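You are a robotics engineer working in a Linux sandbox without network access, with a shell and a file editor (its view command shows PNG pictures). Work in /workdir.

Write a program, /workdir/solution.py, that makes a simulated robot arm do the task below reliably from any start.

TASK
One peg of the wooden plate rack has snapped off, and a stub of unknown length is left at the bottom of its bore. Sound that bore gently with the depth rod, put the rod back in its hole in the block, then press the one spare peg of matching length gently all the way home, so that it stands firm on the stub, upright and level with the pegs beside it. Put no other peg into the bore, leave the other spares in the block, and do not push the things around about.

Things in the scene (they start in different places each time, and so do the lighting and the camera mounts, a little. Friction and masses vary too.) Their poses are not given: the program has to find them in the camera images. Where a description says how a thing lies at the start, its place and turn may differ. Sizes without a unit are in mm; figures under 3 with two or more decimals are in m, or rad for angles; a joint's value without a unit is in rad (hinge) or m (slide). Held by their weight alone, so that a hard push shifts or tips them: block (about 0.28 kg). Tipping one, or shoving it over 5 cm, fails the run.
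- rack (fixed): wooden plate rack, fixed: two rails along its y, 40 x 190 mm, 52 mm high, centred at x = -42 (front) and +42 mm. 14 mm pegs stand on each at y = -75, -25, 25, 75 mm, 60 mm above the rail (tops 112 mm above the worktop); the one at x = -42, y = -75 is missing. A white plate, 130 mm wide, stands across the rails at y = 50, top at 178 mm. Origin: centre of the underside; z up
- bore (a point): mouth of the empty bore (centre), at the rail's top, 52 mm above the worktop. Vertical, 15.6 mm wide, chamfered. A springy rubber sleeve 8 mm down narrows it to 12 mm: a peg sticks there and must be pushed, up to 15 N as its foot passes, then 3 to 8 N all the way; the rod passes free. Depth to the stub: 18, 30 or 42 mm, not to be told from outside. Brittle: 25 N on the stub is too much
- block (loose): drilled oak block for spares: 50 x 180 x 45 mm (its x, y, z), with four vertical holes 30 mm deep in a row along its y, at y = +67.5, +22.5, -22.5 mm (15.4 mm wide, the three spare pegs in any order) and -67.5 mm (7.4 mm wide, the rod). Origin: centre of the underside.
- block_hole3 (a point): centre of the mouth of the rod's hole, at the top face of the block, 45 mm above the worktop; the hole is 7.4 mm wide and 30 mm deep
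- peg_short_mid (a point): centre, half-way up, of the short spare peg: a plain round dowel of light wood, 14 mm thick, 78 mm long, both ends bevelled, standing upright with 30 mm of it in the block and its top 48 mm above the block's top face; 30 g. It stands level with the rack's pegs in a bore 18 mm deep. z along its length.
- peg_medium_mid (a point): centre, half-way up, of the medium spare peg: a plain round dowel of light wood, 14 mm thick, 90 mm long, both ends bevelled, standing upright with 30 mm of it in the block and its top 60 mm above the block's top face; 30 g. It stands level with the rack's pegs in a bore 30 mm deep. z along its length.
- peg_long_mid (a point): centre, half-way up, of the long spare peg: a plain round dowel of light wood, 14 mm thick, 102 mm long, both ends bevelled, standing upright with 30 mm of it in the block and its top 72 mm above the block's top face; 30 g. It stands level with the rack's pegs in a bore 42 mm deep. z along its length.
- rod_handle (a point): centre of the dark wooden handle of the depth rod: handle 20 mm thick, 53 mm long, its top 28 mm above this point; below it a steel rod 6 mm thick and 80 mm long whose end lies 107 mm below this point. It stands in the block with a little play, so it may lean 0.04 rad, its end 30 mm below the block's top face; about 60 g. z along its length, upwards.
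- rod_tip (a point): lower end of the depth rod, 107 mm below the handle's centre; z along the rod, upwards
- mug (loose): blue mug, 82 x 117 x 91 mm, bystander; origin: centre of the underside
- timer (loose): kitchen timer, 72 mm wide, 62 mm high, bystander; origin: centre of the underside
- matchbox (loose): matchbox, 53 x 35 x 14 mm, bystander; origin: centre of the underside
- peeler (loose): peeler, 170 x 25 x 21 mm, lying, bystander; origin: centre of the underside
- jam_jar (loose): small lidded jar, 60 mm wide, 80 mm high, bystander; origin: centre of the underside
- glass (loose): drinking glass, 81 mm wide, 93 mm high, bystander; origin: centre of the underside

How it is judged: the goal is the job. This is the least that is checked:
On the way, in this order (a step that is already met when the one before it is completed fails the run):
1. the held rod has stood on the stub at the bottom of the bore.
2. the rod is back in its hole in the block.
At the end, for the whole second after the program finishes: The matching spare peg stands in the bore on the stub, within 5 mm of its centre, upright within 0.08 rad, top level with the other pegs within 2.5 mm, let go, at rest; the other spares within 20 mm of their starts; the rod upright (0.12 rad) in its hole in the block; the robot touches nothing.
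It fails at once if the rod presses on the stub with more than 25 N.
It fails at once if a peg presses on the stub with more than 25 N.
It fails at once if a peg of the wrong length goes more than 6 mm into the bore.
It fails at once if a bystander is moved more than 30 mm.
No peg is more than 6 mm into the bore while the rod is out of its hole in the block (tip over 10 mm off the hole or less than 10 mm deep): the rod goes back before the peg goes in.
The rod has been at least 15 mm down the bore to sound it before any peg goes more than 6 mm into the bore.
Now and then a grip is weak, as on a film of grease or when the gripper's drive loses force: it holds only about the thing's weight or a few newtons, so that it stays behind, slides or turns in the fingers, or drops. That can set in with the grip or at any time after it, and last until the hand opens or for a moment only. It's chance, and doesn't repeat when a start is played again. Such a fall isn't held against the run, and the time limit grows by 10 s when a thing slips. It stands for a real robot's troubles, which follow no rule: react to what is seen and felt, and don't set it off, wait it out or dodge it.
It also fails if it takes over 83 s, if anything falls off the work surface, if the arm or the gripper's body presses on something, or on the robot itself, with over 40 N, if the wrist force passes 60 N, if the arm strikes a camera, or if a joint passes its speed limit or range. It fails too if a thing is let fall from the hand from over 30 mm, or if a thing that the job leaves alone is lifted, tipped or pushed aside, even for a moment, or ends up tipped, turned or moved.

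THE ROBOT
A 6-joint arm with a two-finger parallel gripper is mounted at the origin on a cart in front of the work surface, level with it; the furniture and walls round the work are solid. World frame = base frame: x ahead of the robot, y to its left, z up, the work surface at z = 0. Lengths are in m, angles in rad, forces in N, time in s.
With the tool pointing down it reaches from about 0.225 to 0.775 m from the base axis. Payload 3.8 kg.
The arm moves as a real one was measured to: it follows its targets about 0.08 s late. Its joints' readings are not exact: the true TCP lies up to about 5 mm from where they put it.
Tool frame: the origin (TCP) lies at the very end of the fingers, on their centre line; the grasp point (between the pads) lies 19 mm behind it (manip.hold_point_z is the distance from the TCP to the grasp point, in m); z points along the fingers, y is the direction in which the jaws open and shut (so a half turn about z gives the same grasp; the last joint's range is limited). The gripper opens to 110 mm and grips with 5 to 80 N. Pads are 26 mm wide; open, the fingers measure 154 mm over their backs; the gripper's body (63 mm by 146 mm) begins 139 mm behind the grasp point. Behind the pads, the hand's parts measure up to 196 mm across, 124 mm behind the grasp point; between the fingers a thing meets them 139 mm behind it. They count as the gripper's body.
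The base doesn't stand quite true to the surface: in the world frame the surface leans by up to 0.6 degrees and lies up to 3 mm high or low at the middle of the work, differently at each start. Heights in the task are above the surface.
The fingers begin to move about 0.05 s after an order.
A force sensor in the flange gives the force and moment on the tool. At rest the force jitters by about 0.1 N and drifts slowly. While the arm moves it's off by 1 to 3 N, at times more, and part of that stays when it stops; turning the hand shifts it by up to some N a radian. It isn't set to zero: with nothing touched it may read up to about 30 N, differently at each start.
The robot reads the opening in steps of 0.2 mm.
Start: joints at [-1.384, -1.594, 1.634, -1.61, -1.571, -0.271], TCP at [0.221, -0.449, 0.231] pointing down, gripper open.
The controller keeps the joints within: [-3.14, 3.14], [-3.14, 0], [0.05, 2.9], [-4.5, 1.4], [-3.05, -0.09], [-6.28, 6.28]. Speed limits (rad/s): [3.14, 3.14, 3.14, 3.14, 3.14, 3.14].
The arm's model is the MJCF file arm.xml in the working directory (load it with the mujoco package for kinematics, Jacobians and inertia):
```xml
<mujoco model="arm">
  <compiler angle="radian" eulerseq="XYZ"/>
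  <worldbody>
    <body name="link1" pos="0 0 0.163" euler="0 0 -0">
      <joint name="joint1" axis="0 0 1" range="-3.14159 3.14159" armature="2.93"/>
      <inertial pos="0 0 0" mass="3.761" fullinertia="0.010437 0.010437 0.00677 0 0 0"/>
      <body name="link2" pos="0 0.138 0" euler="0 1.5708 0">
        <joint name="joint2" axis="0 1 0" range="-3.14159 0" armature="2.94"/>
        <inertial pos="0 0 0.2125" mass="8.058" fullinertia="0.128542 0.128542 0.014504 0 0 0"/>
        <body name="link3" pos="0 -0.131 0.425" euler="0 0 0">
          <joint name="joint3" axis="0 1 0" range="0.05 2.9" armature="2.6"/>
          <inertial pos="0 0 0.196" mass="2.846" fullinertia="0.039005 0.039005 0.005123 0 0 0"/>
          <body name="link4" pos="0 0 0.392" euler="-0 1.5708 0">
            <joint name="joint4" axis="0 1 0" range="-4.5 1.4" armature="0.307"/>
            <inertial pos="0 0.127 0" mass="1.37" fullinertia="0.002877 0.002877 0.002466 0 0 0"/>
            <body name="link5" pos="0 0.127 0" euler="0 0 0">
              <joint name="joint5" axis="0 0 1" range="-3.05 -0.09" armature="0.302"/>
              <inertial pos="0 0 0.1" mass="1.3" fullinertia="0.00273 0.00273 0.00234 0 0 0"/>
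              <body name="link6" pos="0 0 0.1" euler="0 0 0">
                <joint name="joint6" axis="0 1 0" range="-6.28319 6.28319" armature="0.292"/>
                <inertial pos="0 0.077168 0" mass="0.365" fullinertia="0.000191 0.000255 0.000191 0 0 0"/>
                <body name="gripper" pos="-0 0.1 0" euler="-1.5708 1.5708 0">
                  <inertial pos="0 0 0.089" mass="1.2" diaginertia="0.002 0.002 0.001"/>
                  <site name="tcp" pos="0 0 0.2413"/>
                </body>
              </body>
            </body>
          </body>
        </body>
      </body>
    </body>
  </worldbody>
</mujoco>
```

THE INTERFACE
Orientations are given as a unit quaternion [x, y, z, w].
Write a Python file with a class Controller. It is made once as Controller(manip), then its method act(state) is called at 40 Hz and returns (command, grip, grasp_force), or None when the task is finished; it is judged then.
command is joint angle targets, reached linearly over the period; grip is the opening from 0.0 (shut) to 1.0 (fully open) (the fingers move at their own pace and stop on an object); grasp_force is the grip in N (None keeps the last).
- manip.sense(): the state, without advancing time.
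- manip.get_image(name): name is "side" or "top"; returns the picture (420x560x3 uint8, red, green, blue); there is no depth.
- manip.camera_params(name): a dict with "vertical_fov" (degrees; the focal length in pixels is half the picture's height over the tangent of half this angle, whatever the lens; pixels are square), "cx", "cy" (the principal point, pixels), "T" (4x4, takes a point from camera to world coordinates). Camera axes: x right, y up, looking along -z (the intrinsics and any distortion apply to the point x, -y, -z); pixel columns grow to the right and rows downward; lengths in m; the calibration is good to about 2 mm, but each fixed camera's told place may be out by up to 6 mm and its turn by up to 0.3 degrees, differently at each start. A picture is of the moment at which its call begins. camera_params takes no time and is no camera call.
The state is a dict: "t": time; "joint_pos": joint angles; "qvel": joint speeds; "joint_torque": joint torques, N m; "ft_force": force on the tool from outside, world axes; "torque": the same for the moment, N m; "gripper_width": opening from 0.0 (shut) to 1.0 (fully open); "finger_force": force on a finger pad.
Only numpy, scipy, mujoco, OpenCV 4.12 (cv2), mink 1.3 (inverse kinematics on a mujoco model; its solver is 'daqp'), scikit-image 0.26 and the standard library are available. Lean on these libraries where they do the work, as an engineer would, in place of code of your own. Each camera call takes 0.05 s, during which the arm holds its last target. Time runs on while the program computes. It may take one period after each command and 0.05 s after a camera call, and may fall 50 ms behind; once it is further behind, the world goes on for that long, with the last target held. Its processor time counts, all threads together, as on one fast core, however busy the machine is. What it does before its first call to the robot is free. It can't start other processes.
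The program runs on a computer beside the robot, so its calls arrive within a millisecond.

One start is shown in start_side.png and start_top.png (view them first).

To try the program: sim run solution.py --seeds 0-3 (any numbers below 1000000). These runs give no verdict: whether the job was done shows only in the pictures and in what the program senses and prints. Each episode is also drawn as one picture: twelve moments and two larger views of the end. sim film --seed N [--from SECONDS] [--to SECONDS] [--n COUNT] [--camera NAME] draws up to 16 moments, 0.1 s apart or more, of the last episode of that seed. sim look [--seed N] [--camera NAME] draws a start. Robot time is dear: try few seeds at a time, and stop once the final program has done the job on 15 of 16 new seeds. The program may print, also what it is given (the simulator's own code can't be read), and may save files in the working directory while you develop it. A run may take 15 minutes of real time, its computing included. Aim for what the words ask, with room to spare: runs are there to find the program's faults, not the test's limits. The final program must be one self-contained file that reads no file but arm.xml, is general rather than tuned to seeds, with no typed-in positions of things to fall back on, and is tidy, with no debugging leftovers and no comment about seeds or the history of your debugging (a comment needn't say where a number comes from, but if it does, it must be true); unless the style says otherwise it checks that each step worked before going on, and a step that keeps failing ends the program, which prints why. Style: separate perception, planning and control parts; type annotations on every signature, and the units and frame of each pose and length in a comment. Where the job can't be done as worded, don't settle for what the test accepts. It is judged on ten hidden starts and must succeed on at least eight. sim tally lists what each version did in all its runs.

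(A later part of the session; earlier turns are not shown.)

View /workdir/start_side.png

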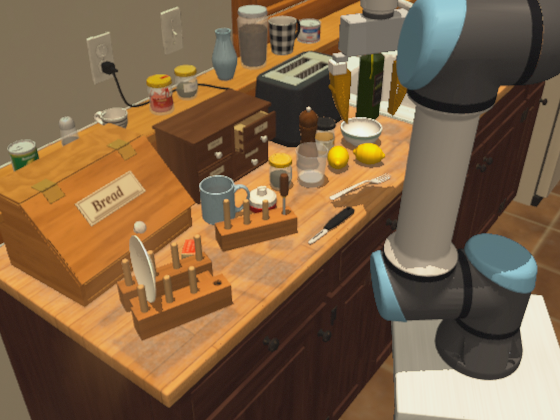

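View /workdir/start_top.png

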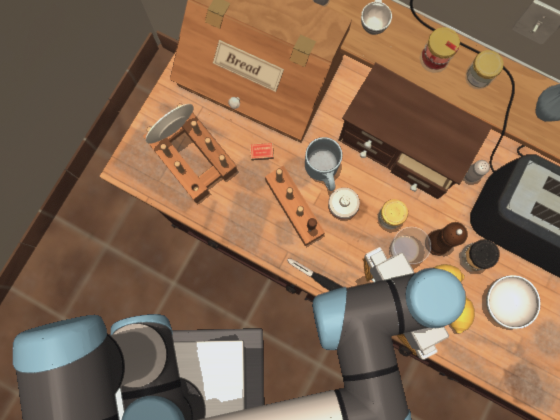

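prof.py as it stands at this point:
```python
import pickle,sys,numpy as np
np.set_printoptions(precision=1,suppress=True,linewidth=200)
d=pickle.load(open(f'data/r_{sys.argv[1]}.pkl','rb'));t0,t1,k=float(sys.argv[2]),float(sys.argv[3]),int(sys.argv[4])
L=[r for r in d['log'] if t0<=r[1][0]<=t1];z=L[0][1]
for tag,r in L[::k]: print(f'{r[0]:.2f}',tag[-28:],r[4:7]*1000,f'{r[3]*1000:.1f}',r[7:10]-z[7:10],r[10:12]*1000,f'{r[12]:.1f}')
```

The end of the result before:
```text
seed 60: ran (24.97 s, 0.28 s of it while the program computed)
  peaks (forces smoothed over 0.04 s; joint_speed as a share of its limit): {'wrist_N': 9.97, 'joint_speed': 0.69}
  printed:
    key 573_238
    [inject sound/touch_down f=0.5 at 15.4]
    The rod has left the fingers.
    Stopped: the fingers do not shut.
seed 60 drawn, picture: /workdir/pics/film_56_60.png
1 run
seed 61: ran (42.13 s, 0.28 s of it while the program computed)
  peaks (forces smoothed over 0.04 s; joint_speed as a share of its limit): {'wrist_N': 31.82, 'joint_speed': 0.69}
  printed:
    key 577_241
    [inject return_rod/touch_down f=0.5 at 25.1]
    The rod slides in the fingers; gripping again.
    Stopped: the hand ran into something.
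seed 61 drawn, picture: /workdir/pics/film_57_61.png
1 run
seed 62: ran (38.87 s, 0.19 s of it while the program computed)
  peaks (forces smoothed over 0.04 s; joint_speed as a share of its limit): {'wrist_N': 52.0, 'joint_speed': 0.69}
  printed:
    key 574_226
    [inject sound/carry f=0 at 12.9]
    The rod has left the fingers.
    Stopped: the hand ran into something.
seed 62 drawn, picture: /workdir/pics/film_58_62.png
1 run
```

```bash
cd /workdir; for k in 573_238 577_241 574_226; do echo == $k; tail -n +8 data/r_$k.txt | cut -c1-190; done; python prof.py 573_238 15.2 20 5;  python prof.py 577_241 25 42.2 10
```

View /workdir/pics/film_57_61.png

View /workdir/pics/film_58_62.png

```text
== 573_238
10.9-12.4 measure_depth/take/grip_standing(104.4) -> None d=[ 0.    0.   58.65] w=16.9 tip=[ 0.  0. 92.] lean 0.00
9.6-12.4 measure_depth/take([ 385.96 -281.08   12.37],Hold(thickness=0.02, overlap=0) -> None d=[-277.49   97.53   58.65] w=16.9 tip=[ 0.  0. 92.] lean 0.00
12.4-15.4 measure_depth/sound/carry([501.58 -40.14  49.83],.) -> None d=[ 237.46 -122.62  -72.99] w=16.9 tip=[ 0.  0. 92.] lean 0.00
15.6-18.0 measure_depth/sound/touch_down/probe(136.8,145.8) -> None d=[ 0.  0. 40.] w=15.2 tip=
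15.4-18.0 measure_depth/sound/touch_down([501.58 -40.14  49.83]) -> False d=[ 0.  0. 40.] w=15.2 tip=[-0.   -0.   86.99] lean 0.00
18.0-18.6 measure_depth/sound/hover([485.62 -52.19  49.8 ],5.0) -> None d=[-20.     0.    -4.96] w=13.7 tip=[-0.   -0.   86.99] lean 0.00
   see_rod None
18.6-18.8 measure_depth/sound/sight_rod(.) -> None d=[0. 0. 0.] w=13.3 tip=[-0.   -0.   86.99] lean 0.00
18.9-21.1 measure_depth/sound/probe raised Dropped('the held thing has left the fingers')
12.4-21.1 measure_depth/sound raised Dropped('the held thing has left the fingers')
22.7-23.7 measure_depth/feel_standing/feel_top raised StepFailed('the fingers do not shut')
21.1-23.7 measure_depth/feel_standing raised StepFailed('the fingers do not shut')
9.2-23.7 measure_depth raised StepFailed('the fingers do not shut')
== 577_241
11.4-12.9 measure_depth/take/grip_standing(101.3) -> None d=[ 0.   -0.   58.67] w=16.9 tip=[ 0.  0. 92.] lean 0.00
10.2-12.9 measure_depth/take([ 383.28 -269.56    9.28],Hold(thickness=0.02, overlap=0) -> None d=[ 277.6  -178.77   58.67] w=16.9 tip=[ 0.  0. 92.] lean 0.00
12.9-15.1 measure_depth/sound/carry([513.79  11.03  47.04],.) -> None d=[-207.46  229.62  -73.3 ] w=16.9 tip=[ 0.  0. 92.] lean 0.00
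15.3-17.2 measure_depth/sound/touch_down/probe(134.0,143.0) -> 139.2 d=[ 0.   -0.   35.22] w=16.9 tip=
15.1-17.2 measure_depth/sound/touch_down([513.79  11.03  47.04]) -> True d=[ 0.   -0.   35.22] w=16.9 tip=[ 0.   -0.   92.18] lean 0.00
17.2-17.8 measure_depth/sound/hover([494.68   5.13  47.01],5.0) -> None d=[20.   -0.   -5.37] w=16.9 tip=[ 0.   -0.   92.18] lean 0.00
   see_rod (0.66, 0.011)
17.8-17.9 measure_depth/sound/sight_rod(.) -> None d=[0. 0. 0.] w=16.9 tip=[ 0.66 -0.   92.18] lean 0.00
18.1-20.6 measure_depth/sound/probe(93.2) -> 121.2 d=[ 0.   -0.   20.37] w=16.9 tip=
21.4-22.2 measure_depth/sound/touch_down/probe(134.2,143.2) -> 139.1 d=[ 0.   -0.    5.44] w=16.9 tip=
21.0-22.2 measure_depth/sound/touch_down([513.79  11.03  47.04]) -> True d=[-20.     0.     5.44] w=16.9 tip=[ 0.66 -0.   92.1 ] lean 0.00
12.9-22.2 measure_depth/sound() -> 18.0 d=[-208.11  229.62  -38.  ] w=16.9 tip=[ 0.66 -0.   92.1 ] lean 0.00
22.2-25.1 measure_depth/return_rod/carry([ 393.81 -263.92   39.3 ],.) -> None d=[ 236.33 -184.63  -27.67] w=16.9 tip=[ 0.66 -0.   92.1 ] lean 0.00
25.3-27.7 measure_depth/return_rod/touch_down/probe(126.4,135.4) -> None d=[ 0. -0. 40.] w=19.6 tip=
25.1-27.7 measure_depth/return_rod/touch_down([ 393.81 -263.92   39.3 ]) -> False d=[ 0. -0. 40.] w=19.6 tip=[ 0.66  0.   87.17] lean 0.00
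27.7-28.2 measure_depth/return_rod/hover([ 383.26 -269.63   39.28],5.0) -> None d=[12.    0.   -5.04] w=19.6 tip=[ 0.66  0.   87.17] lean 0.00
   see_rod (0.8, 0.001)
28.2-28.4 measure_depth/return_rod/sight_rod(.) -> None d=[0. 0. 0.] w=19.6 tip=[ 0.8   0.   87.17] lean 0.00
28.6-29.6 measure_depth/return_rod/probe(120.4) -> None d=[ 0. -0.  8.] w=19.6 tip=
29.6-31.4 measure_depth/return_rod/probe(93.4,101.4) -> None d=[ 0. -0. 27.] w=18.9 tip=
31.6-31.8 measure_depth/return_rod/regrip_rod/grip(20.0) -> True d=[0. 0. 0.] w=16.6 tip=
31.8-32.2 measure_depth/return_rod/regrip_rod/probe(91.4) -> None d=[ 0.   -0.    2.01] w=16.6 tip=
32.4-32.6 measure_depth/return_rod/regrip_rod/grip(20.0) -> True d=[0. 0. 0.] w=16.9 tip=
32.6-32.9 measure_depth/return_rod/regrip_rod/probe(89.4) -> 91.3 d=[ 0.   -0.    0.55] w=16.9 tip=
   see_rod (1.74, -0.0)
33.4-33.6 measure_depth/return_rod/regrip_rod/sight_rod(.) -> None d=[0. 0. 0.] w=16.9 tip=[ 1.74  0.   87.17] lean 0.00
34.0-35.4 measure_depth/return_rod/regrip_rod/touch_down/probe(86.5,130.5) -> 121.4 d=[ 0.   -0.   13.52] w=16.9 tip=
33.6-35.4 measure_depth/return_rod/regrip_rod/touch_down([ 393.81 -263.92   39.3 ],40.0) -> True d=[-12.95  -0.    13.52] w=16.9 tip=[ 1.74  0.   82.05] lean 0.00
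31.4-35.4 measure_depth/return_rod/regrip_rod([ 393.81 -263.92   39.3 ],.,35.0) -> None d=[-12.95  -0.   -27.51] w=16.9 tip=[ 1.74  0.   82.05] lean 0.00
35.4-35.9 measure_depth/return_rod/hover([ 383.26 -269.63   39.28],5.0) -> None d=[12.    0.   -5.38] w=16.9 tip=[ 1.74  0.   82.05] lean 0.00
   see_rod (1.03, -0.018)
35.9-36.0 measure_depth/return_rod/sight_rod(.) -> None d=[0. 0. 0.] w=16.9 tip=[ 1.03  0.   82.05] lean 0.00
36.2-37.3 measure_depth/return_rod/probe(115.3) -> None d=[ 0. -0.  8.] w=16.9 tip=
37.3-38.9 measure_depth/return_rod/probe(88.3,96.3) -> 91.3 d=[ 0.   -0.   24.45] w=16.9 tip=
22.2-39.2 measure_depth/return_rod() -> None d=[ 247.96 -184.63   47.16] w=33.9 tip=[ 1.03  0.   82.05] lean 0.00
9.8-39.2 measure_depth() -> 18.0 d=[ 276.63 -178.82   20.47] w=33.9 tip=[ 1.03  0.   82.05] lean 0.00
39.2-40.8 find_spare/feel_standing raised StepFailed('the hand ran into something')
39.2-40.8 find_spare raised StepFailed('the hand ran into something')
== 574_226
11.4-12.8 measure_depth/take/grip_standing(105.3) -> None d=[ 0.   -0.   58.15] w=16.9 tip=[ 0.  0. 92.] lean 0.00
9.9-12.8 measure_depth/take([ 369.92 -264.4    13.3 ],Hold(thickness=0.02, overlap=0) -> None d=[-316.51  138.39   58.15] w=16.9 tip=[ 0.  0. 92.] lean 0.00
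12.8-14.0 measure_depth/sound/carry raised Dropped('the held thing has left the fingers')
12.8-14.0 measure_depth/sound raised Dropped('the held thing has left the fingers')
14.7-15.3 measure_depth/feel_standing/feel_top/probe(142.3,153.3) -> 149.1 d=[ 0.   -0.    6.24] w=0.4 tip=
14.6-15.5 measure_depth/feel_standing/feel_top(153.3,142.3) -> 149.1 d=[ 0.   -0.    1.24] w=0.4 tip=[ 0.  0. 92.] lean 0.00
14.0-15.5 measure_depth/feel_standing([ 369.92 -264.4    13.3 ],135.0) -> 149.1 d=[-7.29  3.65 63.99] w=0.4 tip=[ 0.  0. 92.] lean 0.00
16.6-16.9 measure_depth/take/grip_standing/grip(20.0) -> True d=[0. 0. 0.] w=16.9 tip=
16.9-17.1 measure_depth/take/grip_standing/probe(103.3) -> 105.2 d=[ 0.   -0.    0.53] w=16.9 tip=
15.6-17.1 measure_depth/take/grip_standing(105.3) -> None d=[ 0.   -0.   49.29] w=16.9 tip=[ 0.  0. 92.] lean 0.00
15.5-17.1 measure_depth/take([ 369.92 -264.4    13.3 ],Hold(thickness=0.02, overlap=0) -> None d=[ 0.   -0.   49.29] w=16.9 tip=[ 0.  0. 92.] lean 0.00
17.1-20.1 measure_depth/sound/carry([516.64  20.5   48.4 ],.) -> None d=[ 258.14 -189.9   -70.63] w=16.9 tip=[ 0.  0. 92.] lean 0.00
20.3-22.3 measure_depth/sound/touch_down/probe(135.4,144.4) -> 139.7 d=[ 0.   -0.   36.09] w=16.9 tip=
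20.1-22.3 measure_depth/sound/touch_down([516.64  20.5   48.4 ]) -> True d=[ 0.   -0.   36.09] w=16.9 tip=[-0.    0.   91.31] lean 0.00
22.3-22.9 measure_depth/sound/hover([498.72  11.61  48.51],5.0) -> None d=[-20.    -0.01  -5.5 ] w=16.9 tip=[-0.    0.   91.31] lean 0.00
   see_rod (-0.96, 0.0)
22.9-23.1 measure_depth/sound/sight_rod(.) -> None d=[0. 0. 0.] w=16.9 tip=[-0.96  0.   91.31] lean 0.00
23.3-25.7 measure_depth/sound/probe(93.8) -> 121.9 d=[ 0.   -0.   20.36] w=16.9 tip=
26.6-27.3 measure_depth/sound/touch_down/probe(134.7,143.7) -> 139.7 d=[ 0.  -0.   5.5] w=16.9 tip=
26.2-27.3 measure_depth/sound/touch_down([516.64  20.5   48.4 ]) -> True d=[20.    0.01  5.5 ] w=16.9 tip=[-0.96  0.   91.32] lean 0.00
17.1-27.3 measure_depth/sound() -> 18.0 d=[ 259.1  -189.9   -34.55] w=16.9 tip=[-0.96  0.   91.32] lean 0.00
27.3-30.2 measure_depth/return_rod/carry([ 379.71 -257.17   43.23],.) -> None d=[-274.43  143.14  -30.23] w=16.9 tip=[-0.96  0.   91.32] lean 0.00
30.3-32.2 measure_depth/return_rod/touch_down/probe(129.6,138.6) -> 135.2 d=[ 0.   -0.   34.78] w=16.9 tip=
30.2-32.2 measure_depth/return_rod/touch_down([ 379.71 -257.17   43.23]) -> True d=[ 0.   -0.   34.78] w=16.9 tip=[-0.96  0.   91.94] lean 0.00
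32.2-32.7 measure_depth/return_rod/hover([ 370.02 -264.26   43.3 ],5.0) -> None d=[-12.    -0.    -5.47] w=16.9 tip=[-0.96  0.   91.94] lean 0.00
   see_rod (-1.66, -0.018)
32.7-32.9 measure_depth/return_rod/sight_rod(.) -> None d=[0. 0. 0.] w=16.9 tip=[-1.66  0.   91.94] lean 0.00
33.1-34.4 measure_depth/return_rod/probe(129.2) -> None d=[ 0. -0.  8.] w=16.9 tip=
34.4-36.0 measure_depth/return_rod/probe(102.2,110.2) -> 105.2 d=[ 0.   -0.   24.45] w=16.9 tip=
27.3-36.3 measure_depth/return_rod() -> None d=[-285.73  143.14   33.83] w=33.9 tip=[-1.66  0.   91.94] lean 0.00
9.4-36.3 measure_depth() -> 18.0 d=[-314.69  138.33    7.75] w=33.9 tip=[-1.66  0.   91.94] lean 0.00
36.3-37.6 find_spare/feel_standing raised StepFailed('the hand ran into something')
36.3-37.6 find_spare raised StepFailed('the hand ran into something')
15.20 measure_depth/sound/carry [501.6 -40.2 200.1] 186.9 [0. 0. 0.] [ 0.  16.9] 40.0
15.32 measure_depth/sound/carry [501.4 -40.1 183.6] 177.6 [ 1.3  0.8 -1.4] [ 0.  16.9] 40.0
15.45 asure_depth/sound/touch_down [501.4 -40.1 177.1] 176.8 [ 1.2  1.  -1.2] [ 0.  18.5] 5.2
15.57 depth/sound/touch_down/probe [501.5 -40.1 176.7] 176.7 [ 0.9  1.  -0.1] [ 0.  18.5] 5.0
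15.70 depth/sound/touch_down/probe [501.6 -40.1 176.3] 174.9 [ 0.5  0.7 -0.1] [ 0.  18.5] 5.0
15.82 depth/sound/touch_down/probe [501.6 -40.1 174. ] 171.7 [ 1.2  1.  -0.2] [ 0.  19.1] 1.9
15.95 depth/sound/touch_down/probe [501.6 -40.1 170.9] 168.6 [1.  0.5 0.6] [ 0.  19.8] 0.0
16.07 depth/sound/touch_down/probe [501.6 -40.1 167.8] 165.5 [0.4 0.  0.6] [ 0.  19.8] 0.0
16.20 depth/sound/touch_down/probe [501.6 -40.1 164.7] 162.4 [ 1.1  0.3 -0.2] [ 0.  19.6] 0.0
16.32 depth/sound/touch_down/probe [501.6 -40.1 161.5] 159.2 [0.5 0.6 0.5] [ 0.  19.1] 0.0
16.45 depth/sound/touch_down/probe [501.6 -40.1 158.4] 156.1 [-0.1  0.3 -0.1] [ 0.  18.9] 0.0
16.57 depth/sound/touch_down/probe [501.6 -40.1 155.3] 153.0 [ 0.5  0.2 -0.2] [ 0.  18.5] 0.0
16.70 depth/sound/touch_down/probe [501.6 -40.1 152.2] 149.9 [ 0.8 -0.1  0.6] [ 0.  18.3] 0.0
16.82 depth/sound/touch_down/probe [501.6 -40.1 149. ] 146.7 [0.6 0.1 0.7] [ 0.  18.1] 0.0
16.95 depth/sound/touch_down/probe [501.6 -40.1 146. ] 144.8 [0.3 0.9 0.2] [ 0.  17.7] 0.0
17.07 depth/sound/touch_down/probe [501.6 -40.1 144.5] 143.7 [0.2 1.  0.8] [ 0.  17.5] 0.0
17.20 depth/sound/touch_down/probe [501.6 -40.1 143.4] 142.6 [0.4 0.7 0.5] [ 0.  17.1] 0.0
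17.32 depth/sound/touch_down/probe [501.6 -40.1 142.3] 141.4 [0.9 0.6 0.3] [ 0.  16.9] 0.0
17.45 depth/sound/touch_down/probe [501.6 -40.1 141.1] 140.3 [0.8 0.6 1.1] [ 0.  16.4] 0.0
17.57 depth/sound/touch_down/probe [501.6 -40.1 140. ] 139.2 [0.7 0.4 1.3] [ 0.  16.2] 0.0
17.70 depth/sound/touch_down/probe [501.6 -40.1 138.9] 138.1 [0.9 0.3 0.6] [ 0. 16.] 0.0
17.82 depth/sound/touch_down/probe [501.6 -40.1 137.8] 136.9 [ 0.5 -0.   0.5] [ 0.  15.6] 0.0
17.95 depth/sound/touch_down/probe [501.6 -40.1 136.9] 136.8 [0.7 0.2 0.4] [ 0.  15.4] 0.0
18.07 measure_depth/sound/hover [501.5 -40.1 136.9] 139.3 [0.9 0.2 0.5] [ 0. 15.] 0.0
18.20 measure_depth/sound/hover [501.6 -40.1 140.5] 141.8 [0.6 0.2 0.1] [ 0.  14.8] 0.0
18.32 measure_depth/sound/hover [501.  -40.7 141.8] 141.8 [ 1.9  1.2 -0.1] [ 0.  14.4] 0.0
18.45 measure_depth/sound/hover [494.8 -45.2 141.7] 141.8 [0.4 0.7 0.2] [ 0.  14.1] 0.0
18.57 measure_depth/sound/hover [487.3 -50.9 141.8] 141.8 [-0.   0.4 -0. ] [ 0.  13.7] 0.0
18.70 easure_depth/sound/sight_rod [485.7 -52.2 141.8] 141.8 [0.9 0.4 0.1] [ 0.  13.5] 0.0
18.88 measure_depth/sound [485.7 -52.2 141.6] 139.4 [1.1 0.2 0.5] [ 0.  13.1] 0.0
19.00 measure_depth/sound/probe [485.6 -52.2 139.1] 138.3 [1.  0.3 0.4] [ 0.  12.9] 0.0
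19.12 measure_depth/sound/probe [485.6 -52.2 138. ] 137.2 [0.5 0.7 0.7] [ 0.  12.7] 0.0
19.25 measure_depth/sound/probe [485.6 -52.2 136.9] 136.0 [0.8 1.1 0.8] [ 0.  12.3] 0.0
19.38 measure_depth/sound/probe [485.6 -52.2 135.7] 134.9 [0.8 0.9 0.9] [ 0.  12.1] 0.0
19.50 measure_depth/sound/probe [485.6 -52.2 134.6] 133.8 [0.8 0.1 0.4] [ 0.  11.7] 0.0
19.62 measure_depth/sound/probe [485.6 -52.2 133.5] 132.7 [0.7 0.5 1.1] [ 0.  11.4] 0.0
19.75 measure_depth/sound/probe [485.6 -52.2 132.4] 131.5 [0.6 0.5 0.6] [ 0. 11.] 0.0
19.88 measure_depth/sound/probe [485.6 -52.2 131.2] 130.4 [0.4 0.5 0.4] [ 0.  10.8] 0.0
20.00 measure_depth/sound/probe [485.6 -52.2 130.1] 129.3 [0.5 0.1 0.6] [ 0.  10.6] 0.0
25.00 asure_depth/return_rod/carry [ 394.3 -263.5  175.3] 167.9 [0. 0. 0.] [ 0.  16.9] 40.0
25.25 _depth/return_rod/touch_down [ 394.3 -263.5  166.3] 166.4 [ 0.9 -1.3  0.9] [ 0.  18.5] 5.0
25.50 /return_rod/touch_down/probe [ 394.4 -263.6  164.2] 161.9 [ 0.3 -1.4  0.8] [ 0.  18.9] 2.7
25.75 /return_rod/touch_down/probe [ 394.4 -263.6  158. ] 155.7 [-0.1 -1.3  1.9] [ 0.  19.8] 0.0
26.00 /return_rod/touch_down/probe [ 394.4 -263.6  151.8] 149.4 [ 0.5 -1.1  2.2] [ 0.  19.3] 0.4
26.25 /return_rod/touch_down/probe [ 394.4 -263.7  145.6] 143.2 [ 0.6 -1.4  3.1] [ 0.  19.3] 0.7
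26.50 /return_rod/touch_down/probe [ 394.4 -263.7  139.3] 136.9 [ 0.5 -1.4  2.9] [ 0.  19.3] 0.5
26.75 /return_rod/touch_down/probe [ 394.4 -263.6  134.4] 133.5 [ 0.6 -0.9  2.8] [ 0.  19.6] 0.5
27.00 /return_rod/touch_down/probe [ 394.4 -263.7  132.1] 131.2 [ 0.6 -1.   2.7] [ 0.  19.6] 0.5
27.25 /return_rod/touch_down/probe [ 394.4 -263.7  129.9] 129.0 [-0.  -0.9  3.1] [ 0.  19.6] 0.5
27.50 /return_rod/touch_down/probe [ 394.4 -263.7  127.6] 126.7 [ 0.9 -1.3  2.6] [ 0.  19.6] 0.5
27.75 asure_depth/return_rod/hover [ 394.4 -263.7  126.5] 127.8 [ 0.6 -1.2  2.9] [ 0.  19.6] 0.5
28.00 asure_depth/return_rod/hover [ 394.1 -263.8  131.4] 131.4 [ 0.9 -0.6  1. ] [ 0.  19.6] 0.5
28.25 e_depth/return_rod/sight_rod [ 384.1 -269.2  131.4] 131.4 [-0.1 -1.2  0.2] [ 0.  19.6] 0.5
28.55 asure_depth/return_rod/probe [ 384.  -269.3  129.7] 128.4 [ 0.8 -1.7  0.7] [ 0.  19.6] 0.5
28.80 asure_depth/return_rod/probe [ 383.9 -269.2  126.9] 126.1 [ 1.  -1.1  0.8] [ 0.  19.6] 0.5
29.05 asure_depth/return_rod/probe [ 384.  -269.3  124.8] 123.9 [ 0.9 -1.3  2.1] [ 0.  19.6] 0.5
29.30 asure_depth/return_rod/probe [ 384.  -269.3  122.6] 121.6 [ 0.9 -1.4  1.9] [ 0.  19.6] 0.5
29.55 asure_depth/return_rod/probe [ 384.  -269.3  120.6] 120.4 [ 0.2 -1.4  2.5] [ 0.  19.6] 0.5
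29.80 asure_depth/return_rod/probe [ 384.  -269.4  118.9] 116.6 [ 0.9 -1.5  2.8] [ 0.  19.6] 0.5
30.05 asure_depth/return_rod/probe [ 384.  -269.3  112.7] 110.4 [-0.1 -1.7  2.4] [ 0.  19.3] 0.5
30.30 asure_depth/return_rod/probe [ 384.  -269.3  106.5] 104.1 [ 0.7 -1.5  2.2] [ 0.  19.3] 0.4
30.55 asure_depth/return_rod/probe [ 383.9 -269.3  100.8] 99.9 [ 0.3 -1.3  2.6] [ 0.  19.3] 0.4
30.80 asure_depth/return_rod/probe [ 384.  -269.3   98.5] 97.6 [ 0.8 -1.6  2.5] [ 0.  19.1] 0.4
31.05 asure_depth/return_rod/probe [ 384.  -269.3   96.2] 95.4 [ 0.5 -1.5  2.4] [ 0.  19.1] 0.4
31.30 asure_depth/return_rod/probe [ 384.  -269.3   94. ] 93.4 [ 0.3 -1.1  2.5] [ 0.  18.9] 0.4
31.55 h/return_rod/regrip_rod/grip [ 384.  -269.3   93.5] 93.4 [ 0.7 -1.5  1.2] [ 0.  25.2] 0.0
31.80 /return_rod/regrip_rod/probe [ 383.9 -269.3   93.4] 93.4 [ 0.8 -2.1  0.8] [ 0.  16.6] 40.0
32.05 /return_rod/regrip_rod/probe [ 383.9 -269.3   92. ] 91.4 [ 0.7 -2.3  0.7] [ 0.  16.6] 40.0
32.30 _depth/return_rod/regrip_rod [ 383.9 -269.3   91.4] 91.4 [ 0.5 -1.9  1. ] [36.  29.8] 0.0
32.55 h/return_rod/regrip_rod/grip [ 384.  -269.3   91.4] 91.4 [ 0.7 -1.7  1. ] [ 0.  16.9] 40.0
32.80 /return_rod/regrip_rod/probe [ 384.1 -269.4   91.2] 90.9 [ 0.  -0.8  6.4] [ 0.  16.9] 40.0
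33.05 _depth/return_rod/regrip_rod [ 383.8 -269.1   94.9] 104.1 [ 0.5 -1.6 -1.7] [ 0.  16.9] 40.0
33.30 _depth/return_rod/regrip_rod [ 384.  -269.3  124.9] 132.7 [ 0.8 -0.9  1.7] [ 0.  16.9] 40.0
33.55 urn_rod/regrip_rod/sight_rod [ 384.  -269.3  134.5] 134.5 [ 0.7 -1.   0.1] [ 0.  16.9] 40.0
33.85 rn_rod/regrip_rod/touch_down [ 389.4 -266.3  134.4] 134.5 [ 0.2 -1.5  0.8] [ 0.  16.9] 40.0
34.10 /regrip_rod/touch_down/probe [ 395.4 -263.1  133.7] 131.9 [ 0.5 -1.7  1. ] [ 0.  16.9] 40.0
34.35 /regrip_rod/touch_down/probe [ 395.3 -263.   129.2] 128.4 [ 0.1 -1.4  0.9] [ 0.  16.9] 40.0
34.60 /regrip_rod/touch_down/probe [ 395.3 -263.1  127. ] 126.2 [ 0.  -0.7  1. ] [ 0.  16.9] 40.0
34.85 /regrip_rod/touch_down/probe [ 395.3 -263.1  124.7] 123.9 [ 0.4 -1.5  1. ] [ 0.  16.9] 40.0
35.10 /regrip_rod/touch_down/probe [ 395.3 -263.1  122.5] 121.7 [ 0.4 -1.4  1.2] [ 0.  16.9] 40.0
35.35 /regrip_rod/touch_down/probe [ 395.5 -263.2  121.2] 121.0 [-0.4 -0.5  7.2] [ 0.  16.9] 40.0
35.60 asure_depth/return_rod/hover [ 395.4 -263.1  125.6] 126.3 [ 0.8 -1.2  1.2] [ 0.  16.9] 40.0
35.85 asure_depth/return_rod/hover [ 386.9 -267.6  126.3] 126.3 [ 0.3 -0.9  1.1] [ 0.  16.9] 40.0
36.15 measure_depth/return_rod [ 384.8 -268.8  126.1] 124.0 [ 0.4 -1.2  0.6] [ 0.  16.9] 40.0
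36.40 asure_depth/return_rod/probe [ 384.1 -269.1  122.5] 121.7 [ 0.9 -1.4  1. ] [ 0.  16.9] 40.0
36.65 asure_depth/return_rod/probe [ 384.1 -269.1  120.2] 119.5 [ 0.7 -1.3  1.2] [ 0.  16.9] 40.0
36.90 asure_depth/return_rod/probe [ 384.1 -269.1  118. ] 117.2 [ 0.8 -1.7  1.1] [ 0.  16.9] 40.0
37.15 asure_depth/return_rod/probe [ 384.1 -269.1  115.8] 115.3 [ 0.7 -1.5  0.8] [ 0.  16.9] 40.0
37.40 asure_depth/return_rod/probe [ 384.2 -269.1  114.9] 113.4 [ 0.6 -1.5  1.2] [ 0.  16.9] 40.0
37.65 asure_depth/return_rod/probe [ 384.1 -269.1  109.4] 107.1 [ 0.7 -1.7  0.5] [ 0.  16.9] 40.0
37.90 asure_depth/return_rod/probe [ 384.1 -269.1  103.1] 100.9 [ 0.4 -0.9  1.2] [ 0.  16.9] 40.0
38.15 asure_depth/return_rod/probe [ 384.1 -269.1   96.9] 95.4 [ 0.6 -1.1  1. ] [ 0.  16.9] 40.0
38.40 asure_depth/return_rod/probe [ 384.1 -269.1   94. ] 93.2 [ 0.1 -1.3  0.9] [ 0.  16.9] 40.0
38.65 asure_depth/return_rod/probe [ 384.1 -269.1   91.7] 90.9 [ 0.5 -1.4  1.3] [ 0.  16.9] 40.0
38.90 measure_depth/return_rod [ 384.3 -269.3   91.2] 91.2 [-0.3 -0.7  6.9] [ 0.  16.9] 40.0
39.15 measure_depth/return_rod [ 384.2 -269.2   91.6] 91.6 [ 0.2 -1.8  1.5] [36.  32.5] 0.0
39.40 find_spare/feel_standing [ 383.9 -268.8  103.1] 122.5 [ 0.9 -2.2 -1.8] [ 0.  16.9] 40.0
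39.65 find_spare/feel_standing [ 384.4 -269.5  153.5] 159.3 [ 1.1 -1.2  3.1] [ 0.  16.9] 40.0
39.90 find_spare/feel_standing [ 390.3 -265.9  159.4] 159.4 [-1.8 -3.1  0.1] [ 0.  16.9] 40.0
40.15 find_spare/feel_standing [ 448.9 -234.4  159.5] 159.4 [ 1.1 -1.   0.5] [ 0.  16.9] 40.0
40.40 find_spare/feel_standing [ 499.3 -206.7  159.2] 159.4 [ 1.5 -0.6  1.1] [ 0.  16.9] 40.0
40.65 find_spare/feel_standing [ 502.3 -205.6  146.6] 129.8 [-0.1 -1.2  2.1] [ 0.  16.9] 40.0
```

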